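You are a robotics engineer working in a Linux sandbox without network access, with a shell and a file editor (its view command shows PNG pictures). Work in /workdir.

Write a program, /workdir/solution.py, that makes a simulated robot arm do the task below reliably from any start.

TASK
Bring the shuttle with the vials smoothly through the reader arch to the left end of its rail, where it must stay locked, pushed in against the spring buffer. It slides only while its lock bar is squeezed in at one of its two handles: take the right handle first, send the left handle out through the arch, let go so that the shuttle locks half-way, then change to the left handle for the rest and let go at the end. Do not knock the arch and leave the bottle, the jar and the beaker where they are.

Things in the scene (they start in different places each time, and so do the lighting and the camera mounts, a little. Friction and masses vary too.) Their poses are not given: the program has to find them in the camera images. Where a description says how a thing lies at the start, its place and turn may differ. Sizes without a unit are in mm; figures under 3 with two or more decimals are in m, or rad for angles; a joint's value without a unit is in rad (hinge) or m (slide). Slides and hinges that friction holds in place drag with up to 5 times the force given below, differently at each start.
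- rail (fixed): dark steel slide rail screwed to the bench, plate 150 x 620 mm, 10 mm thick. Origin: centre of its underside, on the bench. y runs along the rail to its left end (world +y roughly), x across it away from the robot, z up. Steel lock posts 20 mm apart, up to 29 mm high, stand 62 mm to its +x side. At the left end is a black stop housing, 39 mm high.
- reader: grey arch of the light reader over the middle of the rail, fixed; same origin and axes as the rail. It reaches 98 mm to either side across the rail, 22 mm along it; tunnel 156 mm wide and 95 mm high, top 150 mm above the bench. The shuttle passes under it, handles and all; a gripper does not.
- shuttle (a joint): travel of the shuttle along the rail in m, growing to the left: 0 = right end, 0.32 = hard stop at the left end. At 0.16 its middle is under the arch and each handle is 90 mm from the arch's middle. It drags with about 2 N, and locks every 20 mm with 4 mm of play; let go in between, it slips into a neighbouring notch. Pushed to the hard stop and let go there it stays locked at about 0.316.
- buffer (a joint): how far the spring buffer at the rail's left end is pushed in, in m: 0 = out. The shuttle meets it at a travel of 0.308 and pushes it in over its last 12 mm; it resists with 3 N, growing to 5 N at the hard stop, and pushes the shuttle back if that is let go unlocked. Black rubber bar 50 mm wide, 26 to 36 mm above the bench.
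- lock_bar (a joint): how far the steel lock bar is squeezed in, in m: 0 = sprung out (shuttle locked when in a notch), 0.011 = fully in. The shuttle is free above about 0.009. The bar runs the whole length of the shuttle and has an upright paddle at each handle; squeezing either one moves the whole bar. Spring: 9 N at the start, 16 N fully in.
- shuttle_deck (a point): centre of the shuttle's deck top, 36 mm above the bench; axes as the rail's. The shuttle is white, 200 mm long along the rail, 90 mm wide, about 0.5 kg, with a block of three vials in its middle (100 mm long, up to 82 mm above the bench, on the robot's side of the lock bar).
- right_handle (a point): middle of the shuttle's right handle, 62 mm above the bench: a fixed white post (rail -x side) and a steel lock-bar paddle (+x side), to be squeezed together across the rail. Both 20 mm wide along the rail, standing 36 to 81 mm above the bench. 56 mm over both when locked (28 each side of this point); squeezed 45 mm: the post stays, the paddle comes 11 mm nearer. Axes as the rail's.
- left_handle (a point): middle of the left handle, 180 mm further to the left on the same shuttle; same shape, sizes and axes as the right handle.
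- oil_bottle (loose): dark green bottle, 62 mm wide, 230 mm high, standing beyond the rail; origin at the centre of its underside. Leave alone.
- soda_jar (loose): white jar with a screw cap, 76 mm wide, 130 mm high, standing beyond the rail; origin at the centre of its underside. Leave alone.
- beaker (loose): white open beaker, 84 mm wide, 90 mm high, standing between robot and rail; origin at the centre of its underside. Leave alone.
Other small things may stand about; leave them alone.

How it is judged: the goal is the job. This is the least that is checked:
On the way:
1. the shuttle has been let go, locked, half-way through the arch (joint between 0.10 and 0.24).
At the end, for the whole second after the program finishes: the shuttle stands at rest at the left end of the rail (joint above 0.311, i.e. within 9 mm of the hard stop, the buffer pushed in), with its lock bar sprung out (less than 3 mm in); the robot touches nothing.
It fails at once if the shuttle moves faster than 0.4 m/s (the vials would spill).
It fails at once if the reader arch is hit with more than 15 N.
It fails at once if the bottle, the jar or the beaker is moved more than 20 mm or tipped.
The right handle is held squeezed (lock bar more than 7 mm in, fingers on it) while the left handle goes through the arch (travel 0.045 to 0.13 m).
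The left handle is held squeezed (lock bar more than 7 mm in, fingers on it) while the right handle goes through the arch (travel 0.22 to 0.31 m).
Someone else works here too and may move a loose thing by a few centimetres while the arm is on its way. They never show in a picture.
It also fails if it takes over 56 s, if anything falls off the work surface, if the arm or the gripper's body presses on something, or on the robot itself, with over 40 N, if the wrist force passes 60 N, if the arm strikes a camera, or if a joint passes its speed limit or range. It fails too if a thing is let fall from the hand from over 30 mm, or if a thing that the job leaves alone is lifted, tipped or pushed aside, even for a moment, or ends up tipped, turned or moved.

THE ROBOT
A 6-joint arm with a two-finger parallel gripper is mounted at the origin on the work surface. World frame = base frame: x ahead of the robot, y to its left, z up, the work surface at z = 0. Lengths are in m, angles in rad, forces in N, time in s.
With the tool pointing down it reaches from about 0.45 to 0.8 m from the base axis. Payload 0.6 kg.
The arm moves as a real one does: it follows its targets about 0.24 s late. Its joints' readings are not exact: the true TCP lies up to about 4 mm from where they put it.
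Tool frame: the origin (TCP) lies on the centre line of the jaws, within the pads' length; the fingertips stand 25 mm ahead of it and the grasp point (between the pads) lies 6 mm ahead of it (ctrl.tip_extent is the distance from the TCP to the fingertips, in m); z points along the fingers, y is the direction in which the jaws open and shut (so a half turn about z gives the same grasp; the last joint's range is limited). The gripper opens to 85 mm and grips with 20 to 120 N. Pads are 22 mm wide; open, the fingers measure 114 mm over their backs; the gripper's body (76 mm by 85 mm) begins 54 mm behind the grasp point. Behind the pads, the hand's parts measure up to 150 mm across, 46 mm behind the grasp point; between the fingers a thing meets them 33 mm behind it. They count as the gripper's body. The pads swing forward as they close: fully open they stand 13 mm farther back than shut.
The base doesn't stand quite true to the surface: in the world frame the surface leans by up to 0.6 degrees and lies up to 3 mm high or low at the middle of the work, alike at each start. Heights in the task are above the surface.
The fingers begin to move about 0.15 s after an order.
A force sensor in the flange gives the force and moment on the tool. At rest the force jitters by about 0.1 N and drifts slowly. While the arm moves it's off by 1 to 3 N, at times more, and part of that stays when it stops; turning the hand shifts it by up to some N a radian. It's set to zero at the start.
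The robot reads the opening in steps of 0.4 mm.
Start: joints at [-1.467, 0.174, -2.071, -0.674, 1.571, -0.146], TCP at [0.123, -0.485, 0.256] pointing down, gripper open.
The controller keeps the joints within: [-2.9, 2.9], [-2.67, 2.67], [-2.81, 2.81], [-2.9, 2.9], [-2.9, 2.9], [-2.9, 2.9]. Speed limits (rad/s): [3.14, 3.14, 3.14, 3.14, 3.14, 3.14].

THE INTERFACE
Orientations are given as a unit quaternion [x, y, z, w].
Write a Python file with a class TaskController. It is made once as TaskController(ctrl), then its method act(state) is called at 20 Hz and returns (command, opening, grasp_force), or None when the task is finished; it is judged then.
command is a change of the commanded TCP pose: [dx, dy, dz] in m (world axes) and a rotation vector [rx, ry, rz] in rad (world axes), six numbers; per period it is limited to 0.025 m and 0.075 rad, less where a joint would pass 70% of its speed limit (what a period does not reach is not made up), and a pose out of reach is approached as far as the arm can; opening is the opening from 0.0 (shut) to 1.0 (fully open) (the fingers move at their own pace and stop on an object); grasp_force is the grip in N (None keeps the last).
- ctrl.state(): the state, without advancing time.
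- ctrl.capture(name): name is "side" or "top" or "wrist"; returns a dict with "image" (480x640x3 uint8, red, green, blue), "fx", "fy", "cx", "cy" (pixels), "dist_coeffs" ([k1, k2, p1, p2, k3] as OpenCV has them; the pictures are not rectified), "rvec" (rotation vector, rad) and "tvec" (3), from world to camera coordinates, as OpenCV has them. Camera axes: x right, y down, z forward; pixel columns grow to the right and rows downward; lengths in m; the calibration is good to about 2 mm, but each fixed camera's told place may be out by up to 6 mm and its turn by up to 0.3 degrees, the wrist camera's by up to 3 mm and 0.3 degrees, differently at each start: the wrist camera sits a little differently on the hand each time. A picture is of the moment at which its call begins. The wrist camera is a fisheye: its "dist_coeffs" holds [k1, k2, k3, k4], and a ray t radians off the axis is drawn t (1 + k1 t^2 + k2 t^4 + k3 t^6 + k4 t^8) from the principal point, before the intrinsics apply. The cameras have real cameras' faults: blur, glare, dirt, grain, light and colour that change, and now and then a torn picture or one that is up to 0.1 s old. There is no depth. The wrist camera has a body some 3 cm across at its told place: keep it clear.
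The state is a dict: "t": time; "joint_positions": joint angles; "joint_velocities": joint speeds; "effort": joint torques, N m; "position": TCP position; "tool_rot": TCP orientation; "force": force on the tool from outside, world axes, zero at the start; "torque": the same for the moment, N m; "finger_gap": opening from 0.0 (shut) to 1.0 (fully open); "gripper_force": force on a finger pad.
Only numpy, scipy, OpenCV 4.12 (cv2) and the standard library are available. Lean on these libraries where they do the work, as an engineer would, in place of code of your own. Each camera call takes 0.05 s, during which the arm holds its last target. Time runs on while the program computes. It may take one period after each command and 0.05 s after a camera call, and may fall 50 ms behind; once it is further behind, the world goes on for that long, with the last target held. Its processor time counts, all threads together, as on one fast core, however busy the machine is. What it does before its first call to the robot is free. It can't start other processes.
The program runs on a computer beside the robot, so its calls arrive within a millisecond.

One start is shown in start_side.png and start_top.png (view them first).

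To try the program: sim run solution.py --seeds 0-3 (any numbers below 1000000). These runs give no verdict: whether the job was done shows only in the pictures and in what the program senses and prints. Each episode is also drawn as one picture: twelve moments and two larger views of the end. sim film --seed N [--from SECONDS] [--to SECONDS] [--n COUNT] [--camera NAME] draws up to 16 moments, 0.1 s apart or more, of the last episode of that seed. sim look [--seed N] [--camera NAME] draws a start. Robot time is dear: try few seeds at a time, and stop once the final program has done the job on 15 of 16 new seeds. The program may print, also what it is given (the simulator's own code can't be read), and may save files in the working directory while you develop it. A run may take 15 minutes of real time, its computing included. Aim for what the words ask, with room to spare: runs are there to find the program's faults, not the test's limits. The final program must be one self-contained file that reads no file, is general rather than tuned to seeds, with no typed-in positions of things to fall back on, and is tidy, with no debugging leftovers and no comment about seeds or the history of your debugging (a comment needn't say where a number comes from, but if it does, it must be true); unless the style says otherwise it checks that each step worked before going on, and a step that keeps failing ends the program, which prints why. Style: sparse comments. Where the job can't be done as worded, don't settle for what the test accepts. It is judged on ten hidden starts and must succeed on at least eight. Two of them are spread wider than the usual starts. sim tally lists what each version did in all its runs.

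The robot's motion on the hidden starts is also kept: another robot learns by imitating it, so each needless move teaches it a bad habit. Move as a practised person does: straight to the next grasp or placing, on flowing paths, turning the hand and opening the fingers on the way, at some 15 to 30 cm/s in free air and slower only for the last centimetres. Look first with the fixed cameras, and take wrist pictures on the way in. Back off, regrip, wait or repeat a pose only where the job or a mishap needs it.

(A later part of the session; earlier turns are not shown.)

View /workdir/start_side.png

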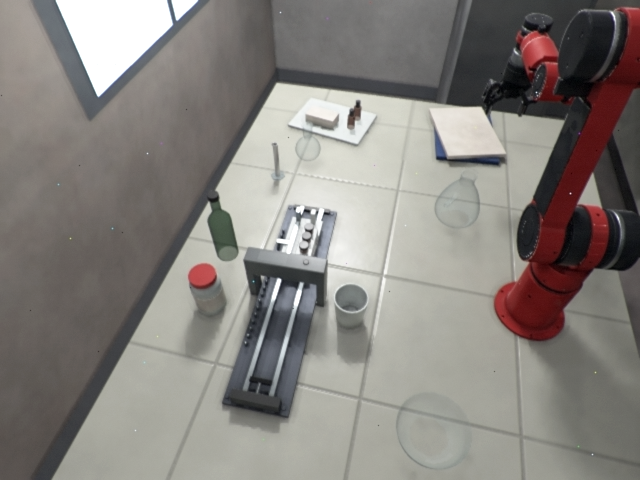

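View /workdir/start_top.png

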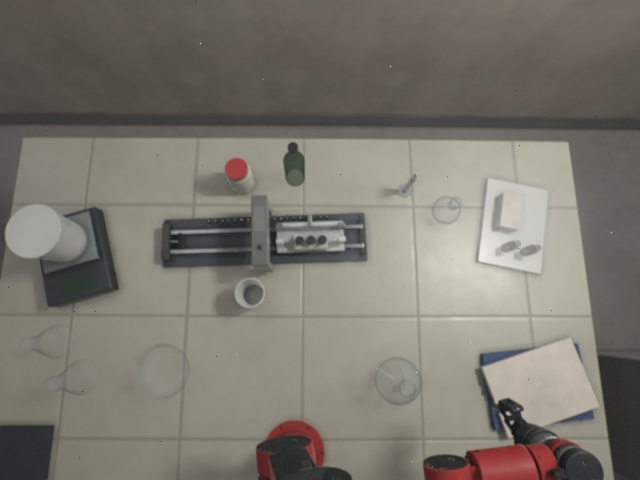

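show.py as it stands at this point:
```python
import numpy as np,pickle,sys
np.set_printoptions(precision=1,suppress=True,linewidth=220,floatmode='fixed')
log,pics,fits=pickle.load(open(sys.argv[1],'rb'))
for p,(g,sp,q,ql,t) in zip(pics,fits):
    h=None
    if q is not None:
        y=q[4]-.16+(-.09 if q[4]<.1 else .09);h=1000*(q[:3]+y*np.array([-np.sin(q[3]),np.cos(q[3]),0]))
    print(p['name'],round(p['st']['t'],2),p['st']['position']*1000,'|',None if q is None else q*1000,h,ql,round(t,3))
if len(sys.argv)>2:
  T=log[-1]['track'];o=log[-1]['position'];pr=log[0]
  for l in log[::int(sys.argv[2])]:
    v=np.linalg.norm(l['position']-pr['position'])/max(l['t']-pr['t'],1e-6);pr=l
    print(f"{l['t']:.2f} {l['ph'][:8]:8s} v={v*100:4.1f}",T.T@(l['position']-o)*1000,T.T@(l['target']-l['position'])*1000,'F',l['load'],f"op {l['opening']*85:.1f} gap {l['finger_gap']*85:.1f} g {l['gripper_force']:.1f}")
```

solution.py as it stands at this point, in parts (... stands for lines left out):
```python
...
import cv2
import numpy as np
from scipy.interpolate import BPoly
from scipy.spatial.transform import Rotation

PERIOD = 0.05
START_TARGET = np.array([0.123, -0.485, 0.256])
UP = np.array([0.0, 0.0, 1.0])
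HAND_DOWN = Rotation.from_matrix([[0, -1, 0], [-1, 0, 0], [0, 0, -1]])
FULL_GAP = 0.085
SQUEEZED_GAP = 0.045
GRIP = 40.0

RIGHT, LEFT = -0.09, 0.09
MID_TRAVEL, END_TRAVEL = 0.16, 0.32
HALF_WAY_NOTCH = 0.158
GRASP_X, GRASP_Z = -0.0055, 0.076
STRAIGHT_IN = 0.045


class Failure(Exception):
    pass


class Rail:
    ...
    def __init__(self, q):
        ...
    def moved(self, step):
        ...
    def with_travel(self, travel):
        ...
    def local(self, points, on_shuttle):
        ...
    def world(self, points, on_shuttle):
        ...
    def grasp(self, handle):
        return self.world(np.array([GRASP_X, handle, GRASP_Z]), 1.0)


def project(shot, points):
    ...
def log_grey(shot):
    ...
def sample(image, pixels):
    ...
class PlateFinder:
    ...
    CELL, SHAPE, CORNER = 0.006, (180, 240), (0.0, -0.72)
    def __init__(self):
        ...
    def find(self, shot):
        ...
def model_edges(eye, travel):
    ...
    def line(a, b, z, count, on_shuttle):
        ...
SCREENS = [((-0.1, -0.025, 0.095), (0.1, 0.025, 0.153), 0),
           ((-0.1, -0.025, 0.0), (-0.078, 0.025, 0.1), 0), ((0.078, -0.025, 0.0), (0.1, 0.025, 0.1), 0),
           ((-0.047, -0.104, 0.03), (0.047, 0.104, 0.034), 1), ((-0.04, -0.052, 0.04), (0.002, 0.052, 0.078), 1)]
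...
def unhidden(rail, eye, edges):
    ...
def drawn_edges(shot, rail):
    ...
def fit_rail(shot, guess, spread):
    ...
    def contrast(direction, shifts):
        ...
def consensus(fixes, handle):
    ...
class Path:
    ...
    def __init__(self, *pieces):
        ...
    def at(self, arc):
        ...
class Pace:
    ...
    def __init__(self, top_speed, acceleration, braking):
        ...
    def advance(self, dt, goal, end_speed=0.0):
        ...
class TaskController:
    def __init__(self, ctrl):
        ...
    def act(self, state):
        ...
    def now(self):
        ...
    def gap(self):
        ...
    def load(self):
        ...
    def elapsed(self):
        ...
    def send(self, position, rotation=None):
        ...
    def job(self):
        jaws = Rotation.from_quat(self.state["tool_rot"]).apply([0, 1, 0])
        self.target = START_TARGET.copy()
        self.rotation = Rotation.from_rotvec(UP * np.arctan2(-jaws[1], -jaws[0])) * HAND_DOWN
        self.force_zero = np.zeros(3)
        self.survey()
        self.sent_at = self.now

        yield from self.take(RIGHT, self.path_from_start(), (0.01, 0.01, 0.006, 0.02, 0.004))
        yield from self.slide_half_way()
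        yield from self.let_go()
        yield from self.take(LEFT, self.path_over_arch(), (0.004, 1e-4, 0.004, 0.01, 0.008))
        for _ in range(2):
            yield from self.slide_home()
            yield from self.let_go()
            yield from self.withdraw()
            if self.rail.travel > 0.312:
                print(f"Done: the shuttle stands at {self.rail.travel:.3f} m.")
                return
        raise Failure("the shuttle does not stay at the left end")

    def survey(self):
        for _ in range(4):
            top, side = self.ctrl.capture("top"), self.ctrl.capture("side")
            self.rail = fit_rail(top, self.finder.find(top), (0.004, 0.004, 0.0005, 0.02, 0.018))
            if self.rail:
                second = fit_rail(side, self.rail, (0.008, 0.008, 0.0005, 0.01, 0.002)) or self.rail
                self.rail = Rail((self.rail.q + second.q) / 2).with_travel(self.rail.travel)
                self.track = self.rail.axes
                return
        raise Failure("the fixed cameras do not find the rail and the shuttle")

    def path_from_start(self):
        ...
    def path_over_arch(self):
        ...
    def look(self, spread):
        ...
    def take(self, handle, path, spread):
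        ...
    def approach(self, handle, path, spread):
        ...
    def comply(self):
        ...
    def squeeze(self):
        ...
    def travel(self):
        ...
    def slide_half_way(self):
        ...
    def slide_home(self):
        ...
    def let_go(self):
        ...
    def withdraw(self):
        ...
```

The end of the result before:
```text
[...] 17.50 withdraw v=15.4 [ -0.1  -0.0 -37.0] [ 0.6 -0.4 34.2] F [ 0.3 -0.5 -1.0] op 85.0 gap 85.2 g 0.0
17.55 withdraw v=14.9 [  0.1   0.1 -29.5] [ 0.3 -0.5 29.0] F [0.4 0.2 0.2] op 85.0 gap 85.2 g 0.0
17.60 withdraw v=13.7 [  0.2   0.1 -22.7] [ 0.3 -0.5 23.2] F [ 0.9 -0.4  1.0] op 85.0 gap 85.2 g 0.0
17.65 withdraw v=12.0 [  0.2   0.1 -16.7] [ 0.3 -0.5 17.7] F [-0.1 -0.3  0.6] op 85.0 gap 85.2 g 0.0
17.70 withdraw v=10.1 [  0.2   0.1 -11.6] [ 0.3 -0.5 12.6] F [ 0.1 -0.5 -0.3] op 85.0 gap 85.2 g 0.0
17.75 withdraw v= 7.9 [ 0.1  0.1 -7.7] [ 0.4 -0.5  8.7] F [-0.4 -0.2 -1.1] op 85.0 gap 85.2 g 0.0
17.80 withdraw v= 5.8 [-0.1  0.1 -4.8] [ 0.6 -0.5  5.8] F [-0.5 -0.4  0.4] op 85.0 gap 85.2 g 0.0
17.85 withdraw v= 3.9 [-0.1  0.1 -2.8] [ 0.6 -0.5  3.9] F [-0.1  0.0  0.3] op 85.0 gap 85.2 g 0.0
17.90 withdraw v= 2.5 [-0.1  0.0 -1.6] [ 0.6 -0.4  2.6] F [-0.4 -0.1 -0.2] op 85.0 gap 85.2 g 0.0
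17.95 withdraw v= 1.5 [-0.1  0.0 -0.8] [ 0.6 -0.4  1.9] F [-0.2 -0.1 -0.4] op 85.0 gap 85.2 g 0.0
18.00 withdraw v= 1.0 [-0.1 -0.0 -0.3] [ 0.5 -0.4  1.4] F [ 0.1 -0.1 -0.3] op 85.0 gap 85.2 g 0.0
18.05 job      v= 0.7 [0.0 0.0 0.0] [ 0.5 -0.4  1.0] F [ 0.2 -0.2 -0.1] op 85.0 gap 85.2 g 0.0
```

```bash
cd /workdir; python3 - <<'E'
s=open('solution.py').read()
s=s.replace('''FULL_GAP = 0.085
SQUEEZED_GAP = 0.045
GRIP = 40.0
''','''FULL_GAP, LOCKED_GAP, SQUEEZED_GAP = 0.085, 0.056, 0.045
GRIP = 35.0
ARM_STIFFNESS = 3500.0
''').replace('''HALF_WAY_NOTCH = 0.158
GRASP_X, GRASP_Z = -0.0055, 0.076
STRAIGHT_IN = 0.045
''','''HALF_WAY_NOTCH = 0.159
GRASP_HEIGHT = 0.075
STRAIGHT_IN = 0.045
# While the paddle gives way, the handle's middle shifts towards the post and the pads swing forward.
SQUEEZE_SHIFT = np.array([-0.0055, 0.0, 0.002])

# Uncertainty of (x, y, z, yaw, travel) before each kind of picture.
TOP_SPREAD = (0.004, 0.004, 0.0005, 0.02, 0.018)
SIDE_SPREAD = (0.008, 0.008, 0.0005, 0.01, 0.002)
WRIST_SPREAD = {RIGHT: (0.01, 0.01, 0.006, 0.02, 0.004), LEFT: (0.004, 0.0001, 0.004, 0.01, 0.008)}
''').replace("np.array([GRASP_X, handle, GRASP_Z])","np.array([0.0, handle, GRASP_HEIGHT])")
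s=s.replace("(0.004, 0.004, 0.0005, 0.02, 0.018))","TOP_SPREAD)").replace("(0.008, 0.008, 0.0005, 0.01, 0.002))","SIDE_SPREAD)")
a=s.index('        yield from self.take(RIGHT');b=s.index('    def survey')
s=s[:a]+'''        yield from self.take(RIGHT, self.path_from_start())
        yield from self.slide_half_way()
        yield from self.let_go()
        path = self.path_over_arch()
        for _ in range(3):
            yield from self.take(LEFT, path)
            yield from self.slide_home()
            yield from self.let_go()
            yield from self.withdraw()
            if self.stays_home():
                print(f"Done: the shuttle stands at {self.rail.travel:.3f} m.")
                return
            path = self.path_down(LEFT)
        raise Failure("the shuttle does not stay at the left end")

'''+s[b:]
a=s.index('    def look(')
s=s[:a]+'''    def path_down(self, handle):
        goal = self.rail.grasp(handle)
        entry = goal + STRAIGHT_IN * UP
        return Path([self.target, entry], [entry, goal])

    def look(self, handle):
        return fit_rail(self.ctrl.capture("wrist"), self.rail, WRIST_SPREAD[handle])

    def take(self, handle, path):
        for _ in range(3):
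            yield from self.approach(handle, path)
            if (yield from self.squeeze()):
                return
            yield from self.let_go()
            yield from self.withdraw()
            path = self.path_down(handle)
        raise Failure("the lock bar cannot be squeezed in")

    def approach(self, handle, path):
        """Follows the path to a handle, steering its end by wrist pictures taken on the way."""
        pace = Pace(0.27, 0.7, 0.2)
        first_rotation, planned = self.rotation, path.at(path.length)
        fixes, seen, correction = [], None, np.zeros(3)
        pictures, last_picture = 0, -1.0
        while pace.done < path.length:
            offset = self.state["position"] - planned
            in_view = np.linalg.norm(offset[:2]) < (0.12 if handle == RIGHT else 0.06)
            if in_view and (offset[2] > 0.04 or not seen) and self.now - last_picture > 0.14:
                pictures, last_picture = pictures + 1, self.now
                fix = self.look(handle)
                fixes += [fix] if fix else []
                seen = consensus(fixes, handle) or seen
                if not seen and pictures > 25:
                    raise Failure("the wrist camera does not find the handle")
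                if seen and abs(seen.travel - MID_TRAVEL + handle) < 0.075:
                    raise Failure("the handle stands too near the arch to be gripped")
            dt = self.elapsed()
            pace.advance(dt, path.length if seen else path.length - STRAIGHT_IN)
            best = seen or self.rail
            correction += (best.grasp(handle) - planned - correction) * min(1.0, dt / 0.15)
            share = np.sin(np.pi / 2 * min(1.0, pace.done / (0.7 * path.length))) ** 2
            turn = (best.turn * HAND_DOWN * first_rotation.inv()).as_rotvec()
            yield self.send(path.at(pace.done) + correction, Rotation.from_rotvec(share * turn) * first_rotation)
        self.rail = seen

    def comply(self):
        """A small step across the rail and up or down that eases the load on the handle."""
        load = self.load
        excess = load - load.clip(-2.0, 2.0)
        return self.track @ (excess * [1.0e-5, 0.0, 0.5e-5]).clip(-4e-4, 4e-4)

    def holding(self):
        return abs(self.gap - SQUEEZED_GAP + 0.001) < 0.0025 and self.state["gripper_force"] > 0.5 * GRIP

    def squeeze(self):
        """Closes the fingers and moves the hand in step with them, so that the fixed post is not pushed."""
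        self.force_zero = self.state["force"].copy()
        gap, shifted = 0.063, 0.0
        for _ in range(50):
            gap -= 0.001
            self.opening = max(gap, 0.035) / FULL_GAP
            # The arm answers later than the fingers, so its share runs ahead.
            share = np.clip((LOCKED_GAP - gap + 0.0025) / (LOCKED_GAP - SQUEEZED_GAP), 0, 1)
            yield self.send(self.target + self.track @ SQUEEZE_SHIFT * (share - shifted) + self.comply())
            shifted = share
            if self.holding() and np.linalg.norm(self.load) < 20:
                self.held_at = self.state["position"].copy()
                return True
        return False

    def travel(self):
        return self.rail.travel + self.track[:, 1] @ (self.state["position"] - self.held_at)

    def push(self, step):
        """One step along the rail with the handle held."""
        if not self.holding() or np.linalg.norm(self.load) > 42:
            reason = "the shuttle jams" if self.holding() else "the grip on the handle is lost"
            self.opening = 1.0
            for _ in range(10):
                yield self.send(self.state["position"])
            raise Failure(reason)
        yield self.send(self.target + self.track[:, 1] * step + self.comply())

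    def slide(self, travel, end_speed):
        """Slides the shuttle to a travel, allowing for the arm's give under the drag, which it returns."""
        pace, distance = Pace(0.15, 0.25, 0.2), travel - self.rail.travel
        resistance, drag = [], 0.0
        while pace.done < distance + drag / ARM_STIFFNESS:
            before = pace.done
            pace.advance(PERIOD, distance + drag / ARM_STIFFNESS, end_speed)
            yield from self.push(pace.done - before)
            if self.rail.travel + 0.005 < self.travel() < END_TRAVEL - 0.016:
                resistance.append(-self.load[1])
                drag = np.median(resistance[-20:])
        return drag

    def slide_half_way(self):
        yield from self.slide(HALF_WAY_NOTCH, 0.0)
        for waited in range(30):
            short = HALF_WAY_NOTCH - self.travel()
            if waited >= 4 and abs(short) < 0.0025:
                self.rail = self.rail.with_travel(self.travel())
                return
            yield from self.push(np.clip(short, -0.0004, 0.0004) if waited >= 6 else 0.0)
        raise Failure("the shuttle does not reach the half-way notch")

    def slide_home(self):
        """Slides into the buffer and creeps on until the hard stop is felt."""
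        creep = 0.009
        drag = yield from self.slide(END_TRAVEL - 0.002, creep)
        trail = []
        while len(trail) < 60:
            trail.append(self.travel())
            stalled = len(trail) > 3 and trail[-1] - trail[-4] < 0.4 * creep * 3 * PERIOD
            if stalled and -self.load[1] > drag + 7.5 and trail[-1] > END_TRAVEL - 0.008:
                # The stop fixes where the rail lies along its own axis.
                self.rail = self.rail.moved(np.array([0, trail[-1] - END_TRAVEL, 0, 0, 0])).with_travel(END_TRAVEL)
                self.opening = 1.0
                yield self.send(self.target - self.track[:, 1] * creep * 0.2)
                return
            yield from self.push(creep * PERIOD)
        raise Failure("the hard stop is not felt")

    def let_go(self):
        self.opening = 1.0
        for _ in range(30):
            yield self.send(self.target)
            if self.gap > LOCKED_GAP:
                return
        raise Failure("the fingers do not open")

    def withdraw(self):
        pace, start, height = Pace(0.2, 0.7, 0.5), self.target, 0.075
        while pace.done < height:
            pace.advance(PERIOD, height)
            yield self.send(start + pace.done * UP)
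        for _ in range(4):
            yield self.send(self.target)

    def stays_home(self):
        fixes = []
        for _ in range(8):
            fix = self.look(LEFT)
            fixes += [fix] if fix else []
            if fix and (fix.travel > 0.311 or len(fixes) == 3):
                self.rail = fix
                return fix.travel > 0.311
        raise Failure("the wrist camera does not show whether the shuttle stayed at the end")
'''
open('solution.py','w').write(s)
E
cat > summ.py <<'E'
import numpy as np,pickle,sys,itertools
np.set_printoptions(precision=1,suppress=True,linewidth=220,floatmode='fixed')
for f in sys.argv[1:]:
    log,pics,fits=pickle.load(open(f,'rb'))
    print(f,np.round(log[0]['rail'],3).tolist(),'fits',len(fits),'bad',sum(x[2] is None for x in fits),'minq',min(x[3][0] for x in fits))
    for ph,g in itertools.groupby(log,lambda l:l['ph']):
        g=list(g);L=np.array([l['load'] for l in g]);i=np.linalg.norm(L,axis=1).argmax()
        print(f"   {ph:9s} {g[0]['t']:5.2f}-{g[-1]['t']:5.2f} peak",L[i],'last',L[-1],'s %.4f'%g[-1]['rail'][4],'gap %.1f'%(g[-1]['finger_gap']*85),'j3 %.2f j6 %.2f'%(g[-1]['joint_positions'][2],g[-1]['joint_positions'][5]))
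E
cat > go.sh <<'E'
cat solution.py devtail.py > dev.py; sim run dev.py --seeds $1 > out.txt; cat out.txt; python3 summ.py $(grep -o 'd/r_.*pkl' out.txt)
E
bash go.sh 0-1
```

```text
seed 0: ran (14.42 s, 0.07 s of it while the program computed)
  peaks (forces smoothed over 0.04 s; joint_speed as a share of its limit): {'wrist_N': 32.53, 'joint_speed': 0.56}
  printed:
    Done: the shuttle stands at 0.319 m.
    d/r_18221_8174.pkl
seed 1: ran (15.2 s, 0.1 s of it while the program computed)
  peaks (forces smoothed over 0.04 s; joint_speed as a share of its limit): {'wrist_N': 21.77, 'joint_speed': 0.27}
  printed:
    Done: the shuttle stands at 0.316 m.
    d/r_18216_8172.pkl
seed 0 drawn, picture: /workdir/pics/film_10_0.png
seed 1 drawn, picture: /workdir/pics/film_10_1.png
2 run
d/r_18221_8174.pkl [0.543, -0.119, 0.0, -0.738, 0.039] fits 16 bad 0 minq 0.71
   approach   0.00- 2.77 peak [5.4 0.3 0.6] last [ 4.4  0.7 -0.9] s 0.0389 gap 85.2 j3 -2.29 j6 1.55
   squeeze    2.83- 3.92 peak [-2.9 -0.7 12.9] last [-2.9 -0.7 12.9] s 0.0396 gap 44.5 j3 -2.31 j6 1.55
   push       3.98- 5.62 peak [-5.9 -0.9 17.5] last [ 3.1 -6.2  5.6] s 0.0396 gap 43.5 j3 -2.20 j6 1.79
   let_go     5.67- 5.88 peak [ 16.3  -1.7 -10.3] last [ 16.3  -1.7 -10.3] s 0.1572 gap 49.5 j3 -2.19 j6 1.79
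   approach   5.92- 8.28 peak [ 12.8  -1.6 -10.5] last [ 0.2  0.1 -0.2] s 0.1572 gap 85.2 j3 -1.84 j6 2.09
   squeeze    8.32- 9.43 peak [ 8.8  2.9 -5.3] last [-0.7 -3.0  7.9] s 0.1593 gap 44.2 j3 -1.86 j6 2.09
   push       9.47-11.82 peak [ -5.7 -15.5  16.9] last [ -5.7 -15.5  16.9] s 0.1593 gap 43.5 j3 -1.37 j6 2.29
   slide_home 11.88-11.88 peak [ -7.2 -18.3  18.3] last [ -7.2 -18.3  18.3] s 0.3200 gap 43.5 j3 -1.37 j6 2.29
   let_go    11.93-12.07 peak [ -9.5 -22.2  21.0] last [14.0  0.1  0.1] s 0.3200 gap 49.5 j3 -1.36 j6 2.30
   withdraw  12.12-13.03 peak [11.9  0.4 -6.3] last [ 0.1  0.6 -0.8] s 0.3200 gap 85.2 j3 -1.34 j6 2.30
   job       13.07-13.07 peak [-0.2  1.3 -0.9] last [-0.2  1.3 -0.9] s 0.3190 gap 85.2 j3 -1.34 j6 2.30
d/r_18216_8172.pkl [0.491, 0.11, 0.0, 0.17, 0.015] fits 16 bad 0 minq 0.73
   approach   0.00- 3.50 peak [0.4 0.4 2.3] last [ 0.1  0.5 -0.6] s 0.0151 gap 85.2 j3 -2.07 j6 1.03
   squeeze    3.55- 4.65 peak [-4.0  1.4 10.3] last [-4.0  1.4 10.3] s 0.0152 gap 44.5 j3 -2.09 j6 1.03
   push       4.70- 6.50 peak [-5.6  1.8 11.6] last [-0.2 -5.5  5.3] s 0.0152 gap 43.5 j3 -2.23 j6 1.28
   let_go     6.55- 6.75 peak [ 16.3  -5.6 -11.0] last [ 16.3  -5.6 -11.0] s 0.1573 gap 49.5 j3 -2.23 j6 1.28
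   approach   6.80- 9.15 peak [10.2 -4.0 -9.9] last [-0.3 -0.7  1.2] s 0.1573 gap 85.2 j3 -2.18 j6 1.64
   squeeze    9.20-10.25 peak [-3.7 -1.2  8.2] last [-3.7 -1.2  8.2] s 0.1589 gap 45.3 j3 -2.20 j6 1.64
   push      10.30-12.60 peak [-10.1  -2.1  14.9] last [ -4.1 -12.3  12.2] s 0.1589 gap 43.8 j3 -1.99 j6 1.93
   slide_home 12.65-12.65 peak [ -4.7 -13.6  13.3] last [ -4.7 -13.6  13.3] s 0.3200 gap 43.8 j3 -1.98 j6 1.93
   let_go    12.70-12.85 peak [ -6.2 -16.0  14.6] last [15.6 -5.0 -7.5] s 0.3200 gap 49.5 j3 -1.98 j6 1.94
   withdraw  12.90-13.80 peak [12.0 -5.3 -9.8] last [ 0.0 -0.5 -1.2] s 0.3200 gap 85.2 j3 -1.95 j6 1.94
   job       13.85-13.85 peak [-0.1  0.3 -1.5] last [-0.1  0.3 -1.5] s 0.3158 gap 85.2 j3 -1.95 j6 1.94
```

View /workdir/pics/film_10_0.png

```bash
cd /workdir; python3 show.py d/r_18221_8174.pkl 1 | awk 'NR<=16 || ($1<1.6 && NR%2==0) || ($1>2.5 && $1<4.3) || ($1>5.2 && $1<9.6)|| ($1>11.2 && $1<12.5)' | cut -c1-170
```

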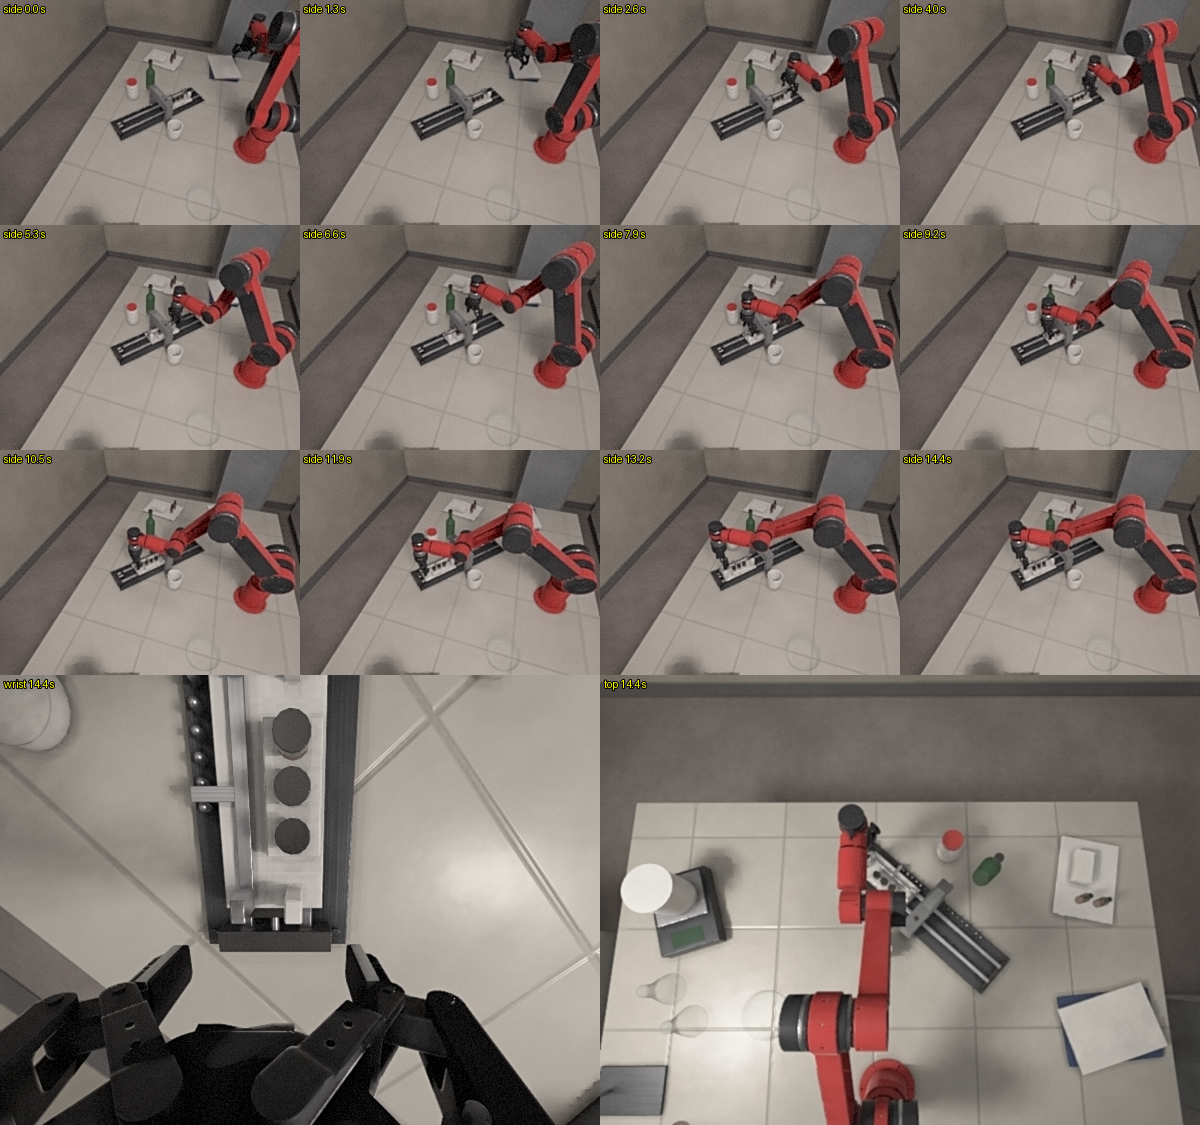

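```text
top 0.0 [ 123.0 -483.3  252.2] | [ 547.9 -120.3    0.6 -741.0   38.9] [ 405.4 -276.1    0.6] (np.float64(0.95), 42, 54) 0.366
side 0.12 [ 123.0 -483.3  252.3] | [ 538.1 -117.5   -0.3 -735.0   44.1] [ 400.0 -270.3   -0.3] (np.float64(0.86), 34, 38) 0.028
wrist 1.43 [ 306.6 -347.8  241.1] | [ 537.2 -121.4    0.3 -726.8   42.3] [ 399.2 -276.5    0.3] (np.float64(0.88), 30, 30) 0.392
wrist 1.57 [ 333.7 -326.8  230.5] | [ 538.0 -122.5    0.6 -729.3   42.8] [ 399.9 -277.0    0.6] (np.float64(0.94), 30, 30) 0.224
wrist 1.73 [ 356.9 -309.3  216.6] | [ 541.3 -119.2    0.4 -729.0   38.2] [ 400.2 -277.1    0.4] (np.float64(0.93), 30, 33) 0.116
wrist 1.88 [ 375.5 -295.4  198.9] | [ 541.7 -120.2    1.3 -731.2   38.7] [ 400.5 -277.5    1.3] (np.float64(0.94), 31, 33) 0.197
wrist 2.02 [ 388.9 -285.8  176.0] | [ 541.8 -120.5    1.1 -731.7   39.1] [ 400.9 -277.4    1.1] (np.float64(0.9), 32, 33) 0.123
wrist 2.17 [ 396.8 -280.4  151.4] | [ 541.7 -120.8    0.7 -731.9   39.5] [ 401.0 -277.4    0.7] (np.float64(0.87), 32, 33) 0.012
wrist 2.33 [ 400.1 -278.3  128.8] | [ 541.9 -121.1    0.4 -733.1   39.6] [ 401.1 -277.4    0.4] (np.float64(0.86), 31, 33) 0.008
wrist 7.17 [560.9 -95.6 198.6] | [ 543.6 -123.0    2.4 -730.9  159.4] [603.3 -56.4   2.4] (np.float64(0.97), 31, 32) 0.036
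wrist 7.33 [575.3 -78.6 185.3] | [ 543.8 -123.2    2.4 -731.2  159.3] [603.4 -56.7   2.4] (np.float64(0.93), 18, 18) 0.023
wrist 7.47 [585.8 -67.2 169.7] | [ 543.8 -123.2    2.6 -732.1  159.3] [603.5 -56.7   2.6] (np.float64(0.85), 18, 21) 0.02
wrist 7.62 [592.2 -60.5 153.3] | [ 544.0 -123.4    2.4 -730.2  159.2] [603.5 -56.9   2.4] (np.float64(0.82), 17, 20) 0.016
wrist 7.78 [597.9 -57.3 134.8] | [ 544.2 -123.5    3.3 -727.8  159.0] [603.4 -57.0   3.3] (np.float64(0.76), 11, 15) 0.19
wrist 7.92 [600.4 -56.3 115.8] | [ 544.1 -123.5    2.7 -729.4  159.4] [603.7 -56.8   2.7] (np.float64(0.71), 12, 16) 0.016
wrist 13.07 [710.8  69.3 154.4] | [ 545.6 -124.3    4.4 -732.3  319.0] [712.0  60.9   4.4] (np.float64(0.74), 32, 34) 0.016
0.23 approach v= 0.0 [ -63.1 -804.3   97.9] [2.1 3.9 3.7] F [ 0.1  0.1 -0.1] op 85.0 gap 85.2 g 0.0
0.33 approach v= 0.2 [ -63.1 -804.2   97.9] [ 4.4 15.9  3.7] F [-0.1 -0.4  0.0] op 85.0 gap 85.2 g 0.0
0.42 approach v= 4.4 [ -62.0 -801.7   99.4] [ 6.8 32.3  2.2] F [-0.5 -1.3  0.3] op 85.0 gap 85.2 g 0.0
0.53 approach v=10.0 [ -60.1 -793.6  100.6] [ 9.7 49.5  0.8] F [-0.5 -1.1 -1.2] op 85.0 gap 85.2 g 0.0
0.62 approach v=16.1 [ -57.2 -779.3  101.0] [11.8 61.7 -0.1] F [-1.0 -1.4 -0.5] op 85.0 gap 85.2 g 0.0
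0.72 approach v=21.7 [ -53.1 -759.3  101.0] [12.7 68.2 -1.1] F [ 0.1 -2.0 -0.3] op 85.0 gap 85.2 g 0.0
0.82 approach v=24.7 [ -48.4 -735.7  100.8] [12.9 71.1 -2.4] F [-0.1 -1.3  0.2] op 85.0 gap 85.2 g 0.0
0.93 approach v=26.0 [ -43.4 -710.4  100.3] [12.9 72.3 -4.2] F [ 0.9 -0.4 -1.3] op 85.0 gap 85.2 g 0.0
1.02 approach v=26.5 [ -38.4 -684.5   99.2] [12.8 72.7 -6.5] F [ 2.1  2.3 -0.1] op 85.0 gap 85.2 g 0.0
1.12 approach v=26.8 [ -33.3 -658.3   97.5] [12.7 72.6 -9.5] F [1.2 0.8 0.0] op 85.0 gap 85.2 g 0.0
1.23 approach v=26.8 [ -28.4 -632.1   95.2] [ 12.6  71.7 -13.7] F [ 2.3  0.6 -0.2] op 85.0 gap 85.2 g 0.0
1.32 approach v=26.7 [ -23.2 -606.1   92.1] [ 11.6  68.6 -18.9] F [ 2.0 -0.4 -0.1] op 85.0 gap 85.2 g 0.0
1.43 approach v=26.3 [ -18.4 -580.5   86.8] [ 12.3  71.8 -29.2] F [ 3.8  0.3 -1.4] op 85.0 gap 85.2 g 0.0
1.57 approach v=21.2 [ -12.5 -546.7   76.2] [ 10.4  59.1 -37.7] F [ 2.7  0.0 -0.2] op 85.0 gap 85.2 g 0.0
2.52 approach v=10.0 [   4.9 -464.7  -49.4] [ -1.2  -0.4 -24.1] F [ 4.1 -0.2  0.4] op 85.0 gap 85.2 g 0.0
2.58 approach v=10.0 [   5.2 -464.7  -54.4] [ -1.5  -0.4 -21.1] F [ 4.5 -0.1  0.5] op 85.0 gap 85.2 g 0.0
2.62 approach v= 9.7 [   5.0 -464.6  -59.2] [ -1.4  -0.6 -17.7] F [ 4.7  0.2 -0.4] op 85.0 gap 85.2 g 0.0
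2.67 approach v= 8.3 [   5.0 -464.5  -63.4] [ -1.3  -0.6 -14.5] F [ 4.1  0.7 -0.5] op 85.0 gap 85.2 g 0.0
2.73 approach v= 6.8 [   5.0 -464.5  -66.8] [ -1.3  -0.6 -11.6] F [ 4.3  0.6 -1.1] op 85.0 gap 85.2 g 0.0
2.77 approach v= 5.8 [   4.8 -464.5  -69.7] [-1.1 -0.6 -8.9] F [ 4.4  0.7 -0.9] op 85.0 gap 85.2 g 0.0
2.83 squeeze  v= 4.9 [   4.5 -464.5  -72.1] [-0.8 -0.6 -6.5] F [0.0 0.0 0.0] op 62.0 gap 85.2 g 0.0
2.88 squeeze  v= 3.7 [   4.2 -464.5  -74.0] [-0.6 -0.6 -4.6] F [ 0.5 -0.2 -0.4] op 61.0 gap 85.2 g 0.0
2.92 squeeze  v= 2.6 [   4.1 -464.5  -75.3] [-0.4 -0.6 -3.3] F [ 0.8  0.4 -0.4] op 60.0 gap 85.2 g 0.0
2.98 squeeze  v= 1.8 [   4.0 -464.5  -76.2] [-0.4 -0.6 -2.4] F [ 0.4  0.2 -0.0] op 59.0 gap 85.2 g 0.0
3.02 squeeze  v= 1.1 [   4.0 -464.5  -76.8] [-0.6 -0.6 -1.8] F [0.4 0.1 0.1] op 58.0 gap 79.5 g 0.0
3.08 squeeze  v= 0.8 [   3.9 -464.5  -77.2] [-1.0 -0.6 -1.2] F [ 0.5  0.7 -0.2] op 57.0 gap 72.7 g 0.0
3.12 squeeze  v= 0.6 [   3.9 -464.5  -77.4] [-1.4 -0.6 -0.7] F [ 0.5  0.6 -0.4] op 56.0 gap 65.9 g 0.0
3.17 squeeze  v= 2.6 [   5.0 -464.4  -76.8] [-3.0 -0.7 -1.2] F [ 5.5  1.4 -0.9] op 55.0 gap 59.9 g 1.9
3.23 squeeze  v= 1.3 [   5.4 -464.5  -76.3] [-3.9 -0.6 -1.5] F [ 8.5  0.5 -1.3] op 54.0 gap 58.1 g 4.5
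3.27 squeeze  v= 1.1 [   5.9 -464.5  -76.0] [-4.8 -0.7 -1.6] F [ 9.9  0.9 -3.7] op 53.0 gap 57.0 g 4.6
3.33 squeeze  v= 0.4 [   5.8 -464.5  -75.8] [-5.2 -0.7 -1.6] F [10.0  0.8 -3.3] op 52.0 gap 55.9 g 4.7
3.38 squeeze  v= 0.3 [   5.8 -464.5  -75.7] [-5.5 -0.6 -1.6] F [10.2  0.5 -2.2] op 51.0 gap 55.2 g 4.9
3.42 squeeze  v= 0.6 [   5.6 -464.5  -75.5] [-5.8 -0.6 -1.6] F [10.5  0.4 -1.9] op 50.0 gap 54.2 g 5.1
3.48 squeeze  v= 0.7 [   5.3 -464.5  -75.3] [-5.9 -0.6 -1.6] F [10.7  0.8 -2.1] op 49.0 gap 53.1 g 5.3
3.52 squeeze  v= 1.0 [   4.9 -464.5  -75.1] [-5.9 -0.7 -1.7] F [10.9  0.7 -2.5] op 48.0 gap 52.0 g 5.6
3.58 squeeze  v= 1.0 [   4.4 -464.5  -74.9] [-5.6 -0.6 -1.8] F [11.0  0.5 -2.5] op 47.0 gap 51.3 g 5.8
3.62 squeeze  v= 1.0 [   3.9 -464.5  -74.7] [-5.0 -0.7 -2.0] F [11.3  0.1 -3.0] op 46.0 gap 50.2 g 6.2
3.67 squeeze  v= 1.0 [   3.5 -464.5  -74.5] [-4.4 -0.6 -2.1] F [10.9  0.4 -2.8] op 45.0 gap 49.2 g 6.9
3.73 squeeze  v= 0.9 [   3.0 -464.5  -74.4] [-3.9 -0.6 -2.3] F [10.1  0.0 -2.1] op 44.0 gap 48.1 g 7.9
3.77 squeeze  v= 0.9 [   2.6 -464.5  -74.2] [-3.4 -0.6 -2.4] F [8.3 0.1 0.2] op 43.0 gap 47.4 g 9.6
3.83 squeeze  v= 0.8 [   2.2 -464.5  -74.1] [-3.0 -0.6 -2.5] F [ 5.4 -0.2  3.7] op 42.0 gap 46.3 g 11.7
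3.88 squeeze  v= 0.8 [   1.8 -464.5  -74.0] [-2.6 -0.6 -2.6] F [ 1.7 -0.5  8.2] op 41.0 gap 45.3 g 14.2
3.92 squeeze  v= 0.8 [   1.4 -464.5  -73.9] [-2.2 -0.6 -2.7] F [-2.9 -0.7 12.9] op 40.0 gap 44.5 g 16.9
3.98 push     v= 0.4 [   1.3 -464.6  -73.8] [-2.2  0.1 -2.7] F [-5.9 -0.9 17.5] op 40.0 gap 43.8 g 34.8
4.03 push     v= 0.0 [   1.3 -464.6  -73.7] [-2.2  1.3 -2.7] F [-5.5 -0.7 16.3] op 40.0 gap 43.8 g 34.6
4.08 push     v= 0.0 [   1.3 -464.6  -73.7] [-2.2  3.2 -2.6] F [-5.1 -0.7 15.9] op 40.0 gap 43.8 g 34.4
4.12 push     v= 0.0 [   1.3 -464.5  -73.7] [-2.2  5.7 -2.5] F [-4.5 -0.8 15.3] op 40.0 gap 43.8 g 34.2
4.17 push     v= 0.0 [   1.3 -464.5  -73.7] [-2.2  8.8 -2.5] F [-4.1 -1.3 14.6] op 40.0 gap 43.8 g 33.8
4.22 push     v= 0.1 [   1.3 -464.5  -73.7] [-2.2 12.5 -2.4] F [-2.8 -3.2 13.7] op 40.0 gap 43.8 g 33.5
4.28 push     v= 0.1 [   1.2 -464.4  -73.7] [-2.2 16.8 -2.4] F [-1.5 -6.2 12.8] op 40.0 gap 43.8 g 33.7
5.22 push     v= 9.2 [   1.6 -366.8  -73.0] [-2.5 20.4 -2.6] F [ 3.0 -6.4  7.4] op 40.0 gap 43.5 g 34.8
5.28 push     v= 8.2 [   1.6 -362.7  -73.0] [-2.5 17.6 -2.6] F [ 2.6 -6.9  6.8] op 40.0 gap 43.5 g 34.7
5.33 push     v= 7.2 [   1.6 -359.0  -72.9] [-2.5 14.8 -2.6] F [ 2.3 -6.2  5.8] op 40.0 gap 43.5 g 34.7
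5.38 push     v= 6.3 [   1.6 -355.9  -72.9] [-2.5 12.0 -2.6] F [ 2.4 -6.1  6.8] op 40.0 gap 43.5 g 34.6
5.42 push     v= 5.3 [   1.6 -353.3  -72.9] [-2.5  9.6 -2.6] F [ 2.9 -6.5  6.2] op 40.0 gap 43.5 g 34.6
5.47 push     v= 4.3 [   1.6 -351.2  -72.9] [-2.5  7.4 -2.6] F [ 3.1 -6.3  6.3] op 40.0 gap 43.5 g 34.6
5.53 push     v= 3.3 [   1.6 -349.5  -72.9] [-2.5  5.8 -2.6] F [ 3.6 -6.4  6.2] op 40.0 gap 43.5 g 34.6
5.58 push     v= 2.4 [   1.6 -348.3  -72.8] [-2.5  4.6 -2.6] F [ 3.4 -6.1  5.8] op 40.0 gap 43.5 g 34.7
5.62 push     v= 1.6 [   1.6 -347.5  -72.8] [-2.5  3.8 -2.5] F [ 3.1 -6.2  5.6] op 40.0 gap 43.5 g 34.7
5.67 let_go   v= 1.1 [   1.6 -347.0  -72.8] [-2.5  3.3 -2.6] F [ 3.8 -6.0  5.7] op 85.0 gap 43.5 g 34.7
5.72 let_go   v= 0.7 [   1.6 -346.6  -72.8] [-2.5  2.9 -2.6] F [ 4.0 -6.3  5.6] op 85.0 gap 43.5 g 34.7
5.78 let_go   v= 0.5 [   1.6 -346.4  -72.8] [-2.5  2.7 -2.6] F [ 3.7 -6.3  5.6] op 85.0 gap 43.5 g 34.7
5.83 let_go   v= 0.3 [   1.6 -346.3  -72.8] [-2.5  2.5 -2.6] F [ 3.6 -6.3  5.2] op 85.0 gap 43.5 g 34.7
5.88 let_go   v= 1.7 [   2.2 -346.0  -73.4] [-3.0  2.2 -2.0] F [ 16.3  -1.7 -10.3] op 85.0 gap 49.5 g 7.1
5.92 approach v= 3.9 [   0.7 -346.0  -74.7] [-1.6  2.2  1.1] F [ 12.8  -1.6 -10.5] op 85.0 gap 56.7 g 6.2
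5.97 approach v= 2.7 [  -0.1 -345.9  -75.8] [-0.7  2.1  5.6] F [ 11.1  -1.4 -10.6] op 85.0 gap 63.8 g 5.3
6.03 approach v= 0.7 [  -0.1 -345.5  -75.6] [-0.7  1.8 10.7] F [ 6.0 -2.4 -4.8] op 85.0 gap 70.9 g 2.4
6.08 approach v= 3.7 [  -1.0 -344.0  -75.1] [ 0.1  0.3 17.2] F [-0.6  1.3  0.2] op 85.0 gap 77.7 g 0.0
6.12 approach v= 1.6 [  -1.8 -343.9  -74.9] [ 0.9  0.2 25.8] F [-0.0  0.1 -1.2] op 85.0 gap 83.7 g 0.0
6.17 approach v= 3.6 [  -2.1 -344.1  -73.2] [ 1.3  0.4 34.5] F [ 0.1 -0.5 -0.7] op 85.0 gap 84.8 g 0.0
6.22 approach v= 7.2 [  -2.2 -343.8  -69.6] [ 1.3  0.2 43.2] F [ 0.5 -1.0 -1.2] op 85.0 gap 85.2 g 0.0
6.28 approach v= 9.8 [  -2.3 -343.8  -64.7] [ 1.5  1.6 51.7] F [-0.3 -0.4 -1.2] op 85.0 gap 85.2 g 0.0
6.33 approach v=12.4 [  -2.5 -343.9  -58.5] [ 1.7  4.9 58.6] F [-0.2 -0.9 -0.4] op 85.0 gap 85.2 g 0.0
6.38 approach v=15.6 [  -2.6 -343.8  -50.7] [ 1.8 10.3 63.1] F [ 0.6  0.2 -1.7] op 85.0 gap 85.2 g 0.0
6.42 approach v=18.9 [  -2.3 -343.5  -41.2] [ 1.7 17.5 64.9] F [-0.7 -1.1 -2.0] op 85.0 gap 85.2 g 0.0
6.47 approach v=21.6 [  -1.9 -342.5  -30.5] [ 1.4 25.8 63.8] F [-0.4 -0.8 -0.7] op 85.0 gap 85.2 g 0.0
6.53 approach v=23.4 [  -1.5 -340.4  -19.0] [ 1.1 34.6 60.3] F [ 0.5 -2.2 -1.1] op 85.0 gap 85.2 g 0.0
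6.58 approach v=24.3 [  -1.0 -336.9   -7.3] [ 0.9 43.2 54.7] F [-0.2 -1.6 -0.4] op 85.0 gap 85.2 g 0.0
6.62 approach v=24.8 [  -0.7 -331.9    4.0] [ 0.7 50.6 47.4] F [-0.2 -1.3  0.0] op 85.0 gap 85.2 g 0.0
6.67 approach v=25.0 [  -0.4 -325.3   14.6] [ 0.6 56.4 39.0] F [ 0.4 -1.0  0.4] op 85.0 gap 85.2 g 0.0
6.72 approach v=25.0 [  -0.2 -317.1   24.1] [ 0.5 60.3 30.2] F [ 0.9 -0.5  0.7] op 85.0 gap 85.2 g 0.0
6.78 approach v=24.9 [   0.0 -307.7   32.2] [ 0.5 62.4 21.3] F [ 0.1 -1.2  0.0] op 85.0 gap 85.2 g 0.0
6.83 approach v=24.5 [   0.1 -297.4   38.8] [ 0.5 63.0 12.8] F [ 1.3 -0.1  0.4] op 85.0 gap 85.2 g 0.0
6.88 approach v=24.0 [   0.2 -286.4   43.7] [ 0.7 62.2  4.9] F [ 0.8 -0.2  1.5] op 85.0 gap 85.2 g 0.0
6.92 approach v=23.4 [   0.0 -275.3   47.2] [ 0.9 60.3 -2.5] F [-1.0 -0.9  0.9] op 85.0 gap 85.2 g 0.0
6.97 approach v=23.3 [   0.3 -263.9   49.7] [ 0.8 57.3 -9.5] F [0.2 0.1 1.2] op 85.0 gap 85.2 g 0.0
7.03 approach v=22.1 [   0.4 -252.8   50.4] [  0.8  53.7 -15.4] F [ 0.8 -0.6  0.5] op 85.0 gap 85.2 g 0.0
7.08 approach v=21.3 [   0.3 -242.2   49.4] [  1.0  49.6 -20.1] F [0.2 0.0 1.1] op 85.0 gap 85.2 g 0.0
7.12 approach v=20.5 [   0.1 -232.2   47.3] [  1.2  45.1 -23.9] F [-0.6 -0.0  1.5] op 85.0 gap 85.2 g 0.0
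7.17 approach v=19.7 [   0.0 -222.9   44.2] [  1.4  44.1 -32.8] F [-0.6  0.3  0.7] op 85.0 gap 85.2 g 0.0
7.28 approach v=18.4 [  -0.4 -206.7   35.5] [  1.9  30.9 -30.0] F [ 0.6  0.2 -0.7] op 85.0 gap 85.2 g 0.0
7.33 approach v=15.3 [  -0.8 -200.5   31.0] [  2.3  28.9 -36.3] F [ 0.1  0.4 -0.5] op 85.0 gap 85.2 g 0.0
7.42 approach v=14.9 [  -0.1 -189.2   21.3] [  1.6  18.9 -31.5] F [-0.4  0.4  0.3] op 85.0 gap 85.2 g 0.0
7.47 approach v=14.5 [  -0.7 -185.1   15.3] [  4.7  18.7 -40.1] F [-0.6  0.4 -0.5] op 85.0 gap 85.2 g 0.0
7.58 approach v=12.9 [  -0.3 -178.2    4.5] [  4.7  12.3 -36.1] F [ 0.5  0.9 -0.8] op 85.0 gap 85.2 g 0.0
7.62 approach v=12.1 [  -0.5 -175.8   -1.0] [  5.5  10.2 -42.7] F [-0.9 -0.3 -1.4] op 85.0 gap 85.2 g 0.0
7.72 approach v=12.7 [   1.7 -170.8  -12.5] [  3.4   5.3 -36.8] F [-0.3  0.4 -0.3] op 85.0 gap 85.2 g 0.0
7.78 approach v=14.4 [   1.6 -169.7  -19.6] [  3.7   4.2 -38.9] F [-0.6  0.2 -0.6] op 85.0 gap 85.2 g 0.0
7.88 approach v=12.9 [   2.9 -167.4  -32.2] [  2.4   1.9 -30.3] F [0.1 1.0 0.6] op 85.0 gap 85.2 g 0.0
7.92 approach v=12.7 [   2.8 -167.2  -38.5] [  2.6   1.7 -30.3] F [-0.8  0.4 -0.1] op 85.0 gap 85.2 g 0.0
8.03 approach v=10.3 [   4.1 -166.0  -48.7] [  1.2   0.5 -22.7] F [ 0.2  0.3 -0.6] op 85.0 gap 85.2 g 0.0
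8.07 approach v= 9.6 [   4.3 -166.0  -53.5] [  1.1   0.5 -19.9] F [-0.4  0.7 -0.7] op 85.0 gap 85.2 g 0.0
8.12 approach v= 8.1 [   4.6 -165.7  -57.5] [  0.8   0.2 -17.4] F [-0.3 -0.2  0.3] op 85.0 gap 85.2 g 0.0
8.18 approach v= 7.6 [   4.9 -165.4  -61.3] [  0.5  -0.0 -14.7] F [-0.4  0.0  0.1] op 85.0 gap 85.2 g 0.0
8.22 approach v= 7.2 [   5.0 -165.4  -64.9] [  0.4  -0.1 -11.6] F [-0.3 -0.1  0.5] op 85.0 gap 85.2 g 0.0
8.28 approach v= 6.3 [   5.0 -165.4  -68.0] [ 0.4 -0.1 -8.7] F [ 0.2  0.1 -0.2] op 85.0 gap 85.2 g 0.0
8.32 squeeze  v= 4.9 [   5.0 -165.3  -70.4] [ 0.4 -0.1 -6.3] F [0.0 0.0 0.0] op 62.0 gap 85.2 g 0.0
8.38 squeeze  v= 3.6 [   5.1 -165.3  -72.2] [ 0.3 -0.2 -4.5] F [-0.3  0.3 -0.8] op 61.0 gap 85.2 g 0.0
8.43 squeeze  v= 2.6 [   5.2 -165.2  -73.5] [ 0.2 -0.3 -3.3] F [-0.6  0.6 -0.3] op 60.0 gap 85.2 g 0.0
8.47 squeeze  v= 1.8 [   5.2 -165.1  -74.4] [ 0.2 -0.4 -2.4] F [-0.6  0.6 -0.2] op 59.0 gap 85.2 g 0.0
8.53 squeeze  v= 1.1 [   5.3 -165.0  -74.9] [-0.2 -0.4 -1.7] F [-0.8  0.9 -0.5] op 58.0 gap 79.5 g 0.0
8.57 squeeze  v= 0.8 [   5.3 -165.0  -75.3] [-0.7 -0.4 -1.2] F [-0.5  0.9 -0.6] op 57.0 gap 72.7 g 0.0
8.62 squeeze  v= 0.5 [   5.4 -165.0  -75.6] [-1.2 -0.5 -0.7] F [-0.3  0.7 -0.6] op 56.0 gap 65.9 g 0.0
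8.68 squeeze  v= 1.9 [   6.2 -165.0  -75.1] [-2.5 -0.5 -1.0] F [ 5.2 -0.6 -0.8] op 55.0 gap 59.9 g 1.6
8.72 squeeze  v= 1.8 [   6.9 -165.0  -74.6] [-3.7 -0.4 -1.3] F [ 5.5  3.6 -2.3] op 54.0 gap 58.1 g 2.9
8.78 squeeze  v= 0.7 [   7.2 -165.0  -74.4] [-4.4 -0.5 -1.4] F [ 8.9  2.4 -3.8] op 53.0 gap 57.0 g 4.6
8.82 squeeze  v= 0.8 [   7.6 -165.0  -74.1] [-5.2 -0.4 -1.4] F [ 8.8  2.9 -5.3] op 52.0 gap 55.9 g 4.6
8.88 squeeze  v= 0.4 [   7.6 -165.0  -74.0] [-5.7 -0.5 -1.4] F [ 9.0  2.5 -4.6] op 51.0 gap 55.2 g 4.7
8.93 squeeze  v= 0.8 [   7.2 -165.0  -73.8] [-5.7 -0.5 -1.4] F [ 8.8  2.4 -3.2] op 50.0 gap 54.2 g 5.0
8.97 squeeze  v= 1.0 [   6.8 -165.0  -73.6] [-5.7 -0.5 -1.4] F [ 8.9  2.0 -3.3] op 49.0 gap 53.1 g 5.6
9.03 squeeze  v= 1.0 [   6.3 -165.0  -73.4] [-5.7 -0.5 -1.5] F [ 8.4  1.8 -3.5] op 48.0 gap 52.0 g 6.3
9.07 squeeze  v= 1.0 [   5.8 -165.0  -73.2] [-5.4 -0.5 -1.6] F [ 8.2  1.6 -3.6] op 47.0 gap 51.3 g 7.0
9.12 squeeze  v= 1.0 [   5.3 -165.0  -73.1] [-4.9 -0.5 -1.8] F [ 7.8  1.7 -3.3] op 46.0 gap 50.2 g 7.7
9.18 squeeze  v= 1.0 [   4.9 -165.0  -72.9] [-4.3 -0.5 -1.9] F [ 7.6  1.7 -3.0] op 45.0 gap 49.2 g 8.5
9.22 squeeze  v= 1.0 [   4.4 -165.0  -72.7] [-3.8 -0.5 -2.1] F [ 7.3  1.1 -2.5] op 44.0 gap 48.1 g 9.3
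9.28 squeeze  v= 1.0 [   3.9 -164.9  -72.6] [-3.3 -0.5 -2.2] F [ 6.2  1.1 -0.3] op 43.0 gap 47.4 g 10.4
9.32 squeeze  v= 0.9 [   3.5 -164.9  -72.5] [-2.8 -0.5 -2.4] F [4.8 0.2 1.7] op 42.0 gap 46.3 g 11.7
9.38 squeeze  v= 0.9 [   3.1 -164.8  -72.4] [-2.4 -0.6 -2.5] F [ 2.5 -1.0  4.6] op 41.0 gap 45.3 g 13.6
9.43 squeeze  v= 0.9 [   2.6 -164.7  -72.2] [-2.0 -0.8 -2.5] F [-0.7 -3.0  7.9] op 40.0 gap 44.2 g 15.7
9.47 push     v= 0.6 [   2.5 -164.5  -72.1] [-1.8 -0.3 -2.6] F [-1.8 -3.2  9.9] op 40.0 gap 43.8 g 33.3
9.53 push     v= 0.0 [   2.5 -164.5  -72.1] [-1.8  0.9 -2.6] F [-1.7 -2.7  9.0] op 40.0 gap 43.5 g 34.4
9.57 push     v= 0.0 [   2.5 -164.5  -72.1] [-1.8  2.8 -2.6] F [-1.4 -3.1  9.2] op 40.0 gap 43.5 g 34.2
11.22 push     v= 4.2 [  3.0 -11.5 -70.8] [-2.4  7.4 -2.5] F [-2.0 -9.2 12.7] op 40.0 gap 43.5 g 34.8
11.28 push     v= 3.4 [  3.0  -9.8 -70.8] [-2.4  6.2 -2.5] F [ -2.5 -10.0  12.8] op 40.0 gap 43.5 g 34.9
11.32 push     v= 2.5 [  3.1  -8.5 -70.8] [-2.4  5.4 -2.4] F [ -2.6 -10.5  12.7] op 40.0 gap 43.5 g 35.0
11.38 push     v= 2.0 [  3.1  -7.6 -70.8] [-2.4  4.8 -2.4] F [ -2.1 -10.4  12.7] op 40.0 gap 43.5 g 35.0
11.43 push     v= 1.6 [  3.1  -6.8 -70.8] [-2.5  4.5 -2.3] F [ -2.1 -10.3  12.3] op 40.0 gap 43.5 g 35.1
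11.47 push     v= 1.3 [  3.1  -6.1 -70.8] [-2.5  4.3 -2.3] F [ -2.3 -10.2  12.1] op 40.0 gap 43.5 g 35.1
11.53 push     v= 1.1 [  3.1  -5.6 -70.8] [-2.5  4.2 -2.2] F [ -2.4 -10.4  12.5] op 40.0 gap 43.5 g 35.1
11.57 push     v= 1.0 [  3.1  -5.1 -70.8] [-2.5  4.2 -2.2] F [ -2.4 -10.3  12.7] op 40.0 gap 43.5 g 35.1
11.62 push     v= 0.9 [  3.1  -4.6 -70.8] [-2.5  4.1 -2.1] F [ -2.6 -10.6  13.0] op 40.0 gap 43.5 g 35.1
11.68 push     v= 0.9 [  3.1  -4.2 -70.8] [-2.5  4.1 -2.1] F [ -2.2 -10.9  12.8] op 40.0 gap 43.5 g 35.2
11.72 push     v= 0.9 [  3.1  -3.7 -70.8] [-2.5  4.2 -2.0] F [ -2.1 -10.6  12.8] op 40.0 gap 43.5 g 35.2
11.78 push     v= 0.5 [  3.1  -3.5 -70.8] [-2.5  4.3 -1.9] F [ -3.4 -12.9  14.8] op 40.0 gap 43.5 g 35.4
11.82 push     v= 0.1 [  3.1  -3.4 -70.8] [-2.6  4.8 -1.8] F [ -5.7 -15.5  16.9] op 40.0 gap 43.5 g 36.2
11.88 slide_ho v= 0.1 [  3.1  -3.4 -70.9] [-2.6  2.9 -1.8] F [ -7.2 -18.3  18.3] op 85.0 gap 43.5 g 36.7
11.93 let_go   v= 0.1 [  3.2  -3.4 -70.9] [-2.6  2.9 -1.8] F [ -8.7 -20.5  20.2] op 85.0 gap 43.5 g 37.2
11.97 let_go   v= 0.1 [  3.2  -3.3 -70.9] [-2.6  2.9 -1.8] F [ -9.5 -22.2  21.0] op 85.0 gap 43.5 g 37.5
12.03 let_go   v= 0.0 [  3.2  -3.3 -70.9] [-2.6  2.9 -1.7] F [ -9.7 -22.1  20.9] op 85.0 gap 43.5 g 37.5
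12.07 let_go   v= 3.7 [  4.8  -3.4 -71.7] [-4.3  3.0 -0.9] F [14.0  0.1  0.1] op 85.0 gap 49.5 g 6.8
12.12 withdraw v= 2.6 [  4.2  -3.7 -72.8] [-3.7  3.3  1.9] F [11.9  0.4 -6.3] op 85.0 gap 56.7 g 5.6
12.18 withdraw v= 4.7 [  2.7  -3.6 -74.6] [-2.1  3.2  7.1] F [ 9.2 -2.2 -7.0] op 85.0 gap 64.1 g 4.9
12.22 withdraw v= 4.2 [  1.3  -3.6 -76.2] [-0.7  3.2 14.0] F [ 2.8 -0.9 -2.4] op 85.0 gap 70.9 g 0.7
12.28 withdraw v= 5.2 [ -0.7  -2.0 -75.9] [ 1.3  1.6 20.7] F [-2.0  1.0 -1.4] op 85.0 gap 77.7 g 0.0
12.32 withdraw v= 5.1 [ -1.8  -0.4 -74.2] [ 2.3 -0.1 27.8] F [-1.6  1.7 -0.4] op 85.0 gap 83.7 g 0.0
12.38 withdraw v= 3.6 [ -2.1  -0.5 -72.4] [ 2.6  0.1 36.0] F [-1.0  1.1 -1.6] op 85.0 gap 84.8 g 0.0
12.43 withdraw v= 6.2 [ -1.9  -1.2 -69.4] [ 2.5  0.7 42.2] F [-1.0  0.7 -2.4] op 85.0 gap 85.2 g 0.0
12.47 withdraw v=10.5 [ -1.8  -1.0 -64.2] [ 2.3  0.6 44.9] F [-1.2  0.6 -1.4] op 85.0 gap 85.2 g 0.0
```

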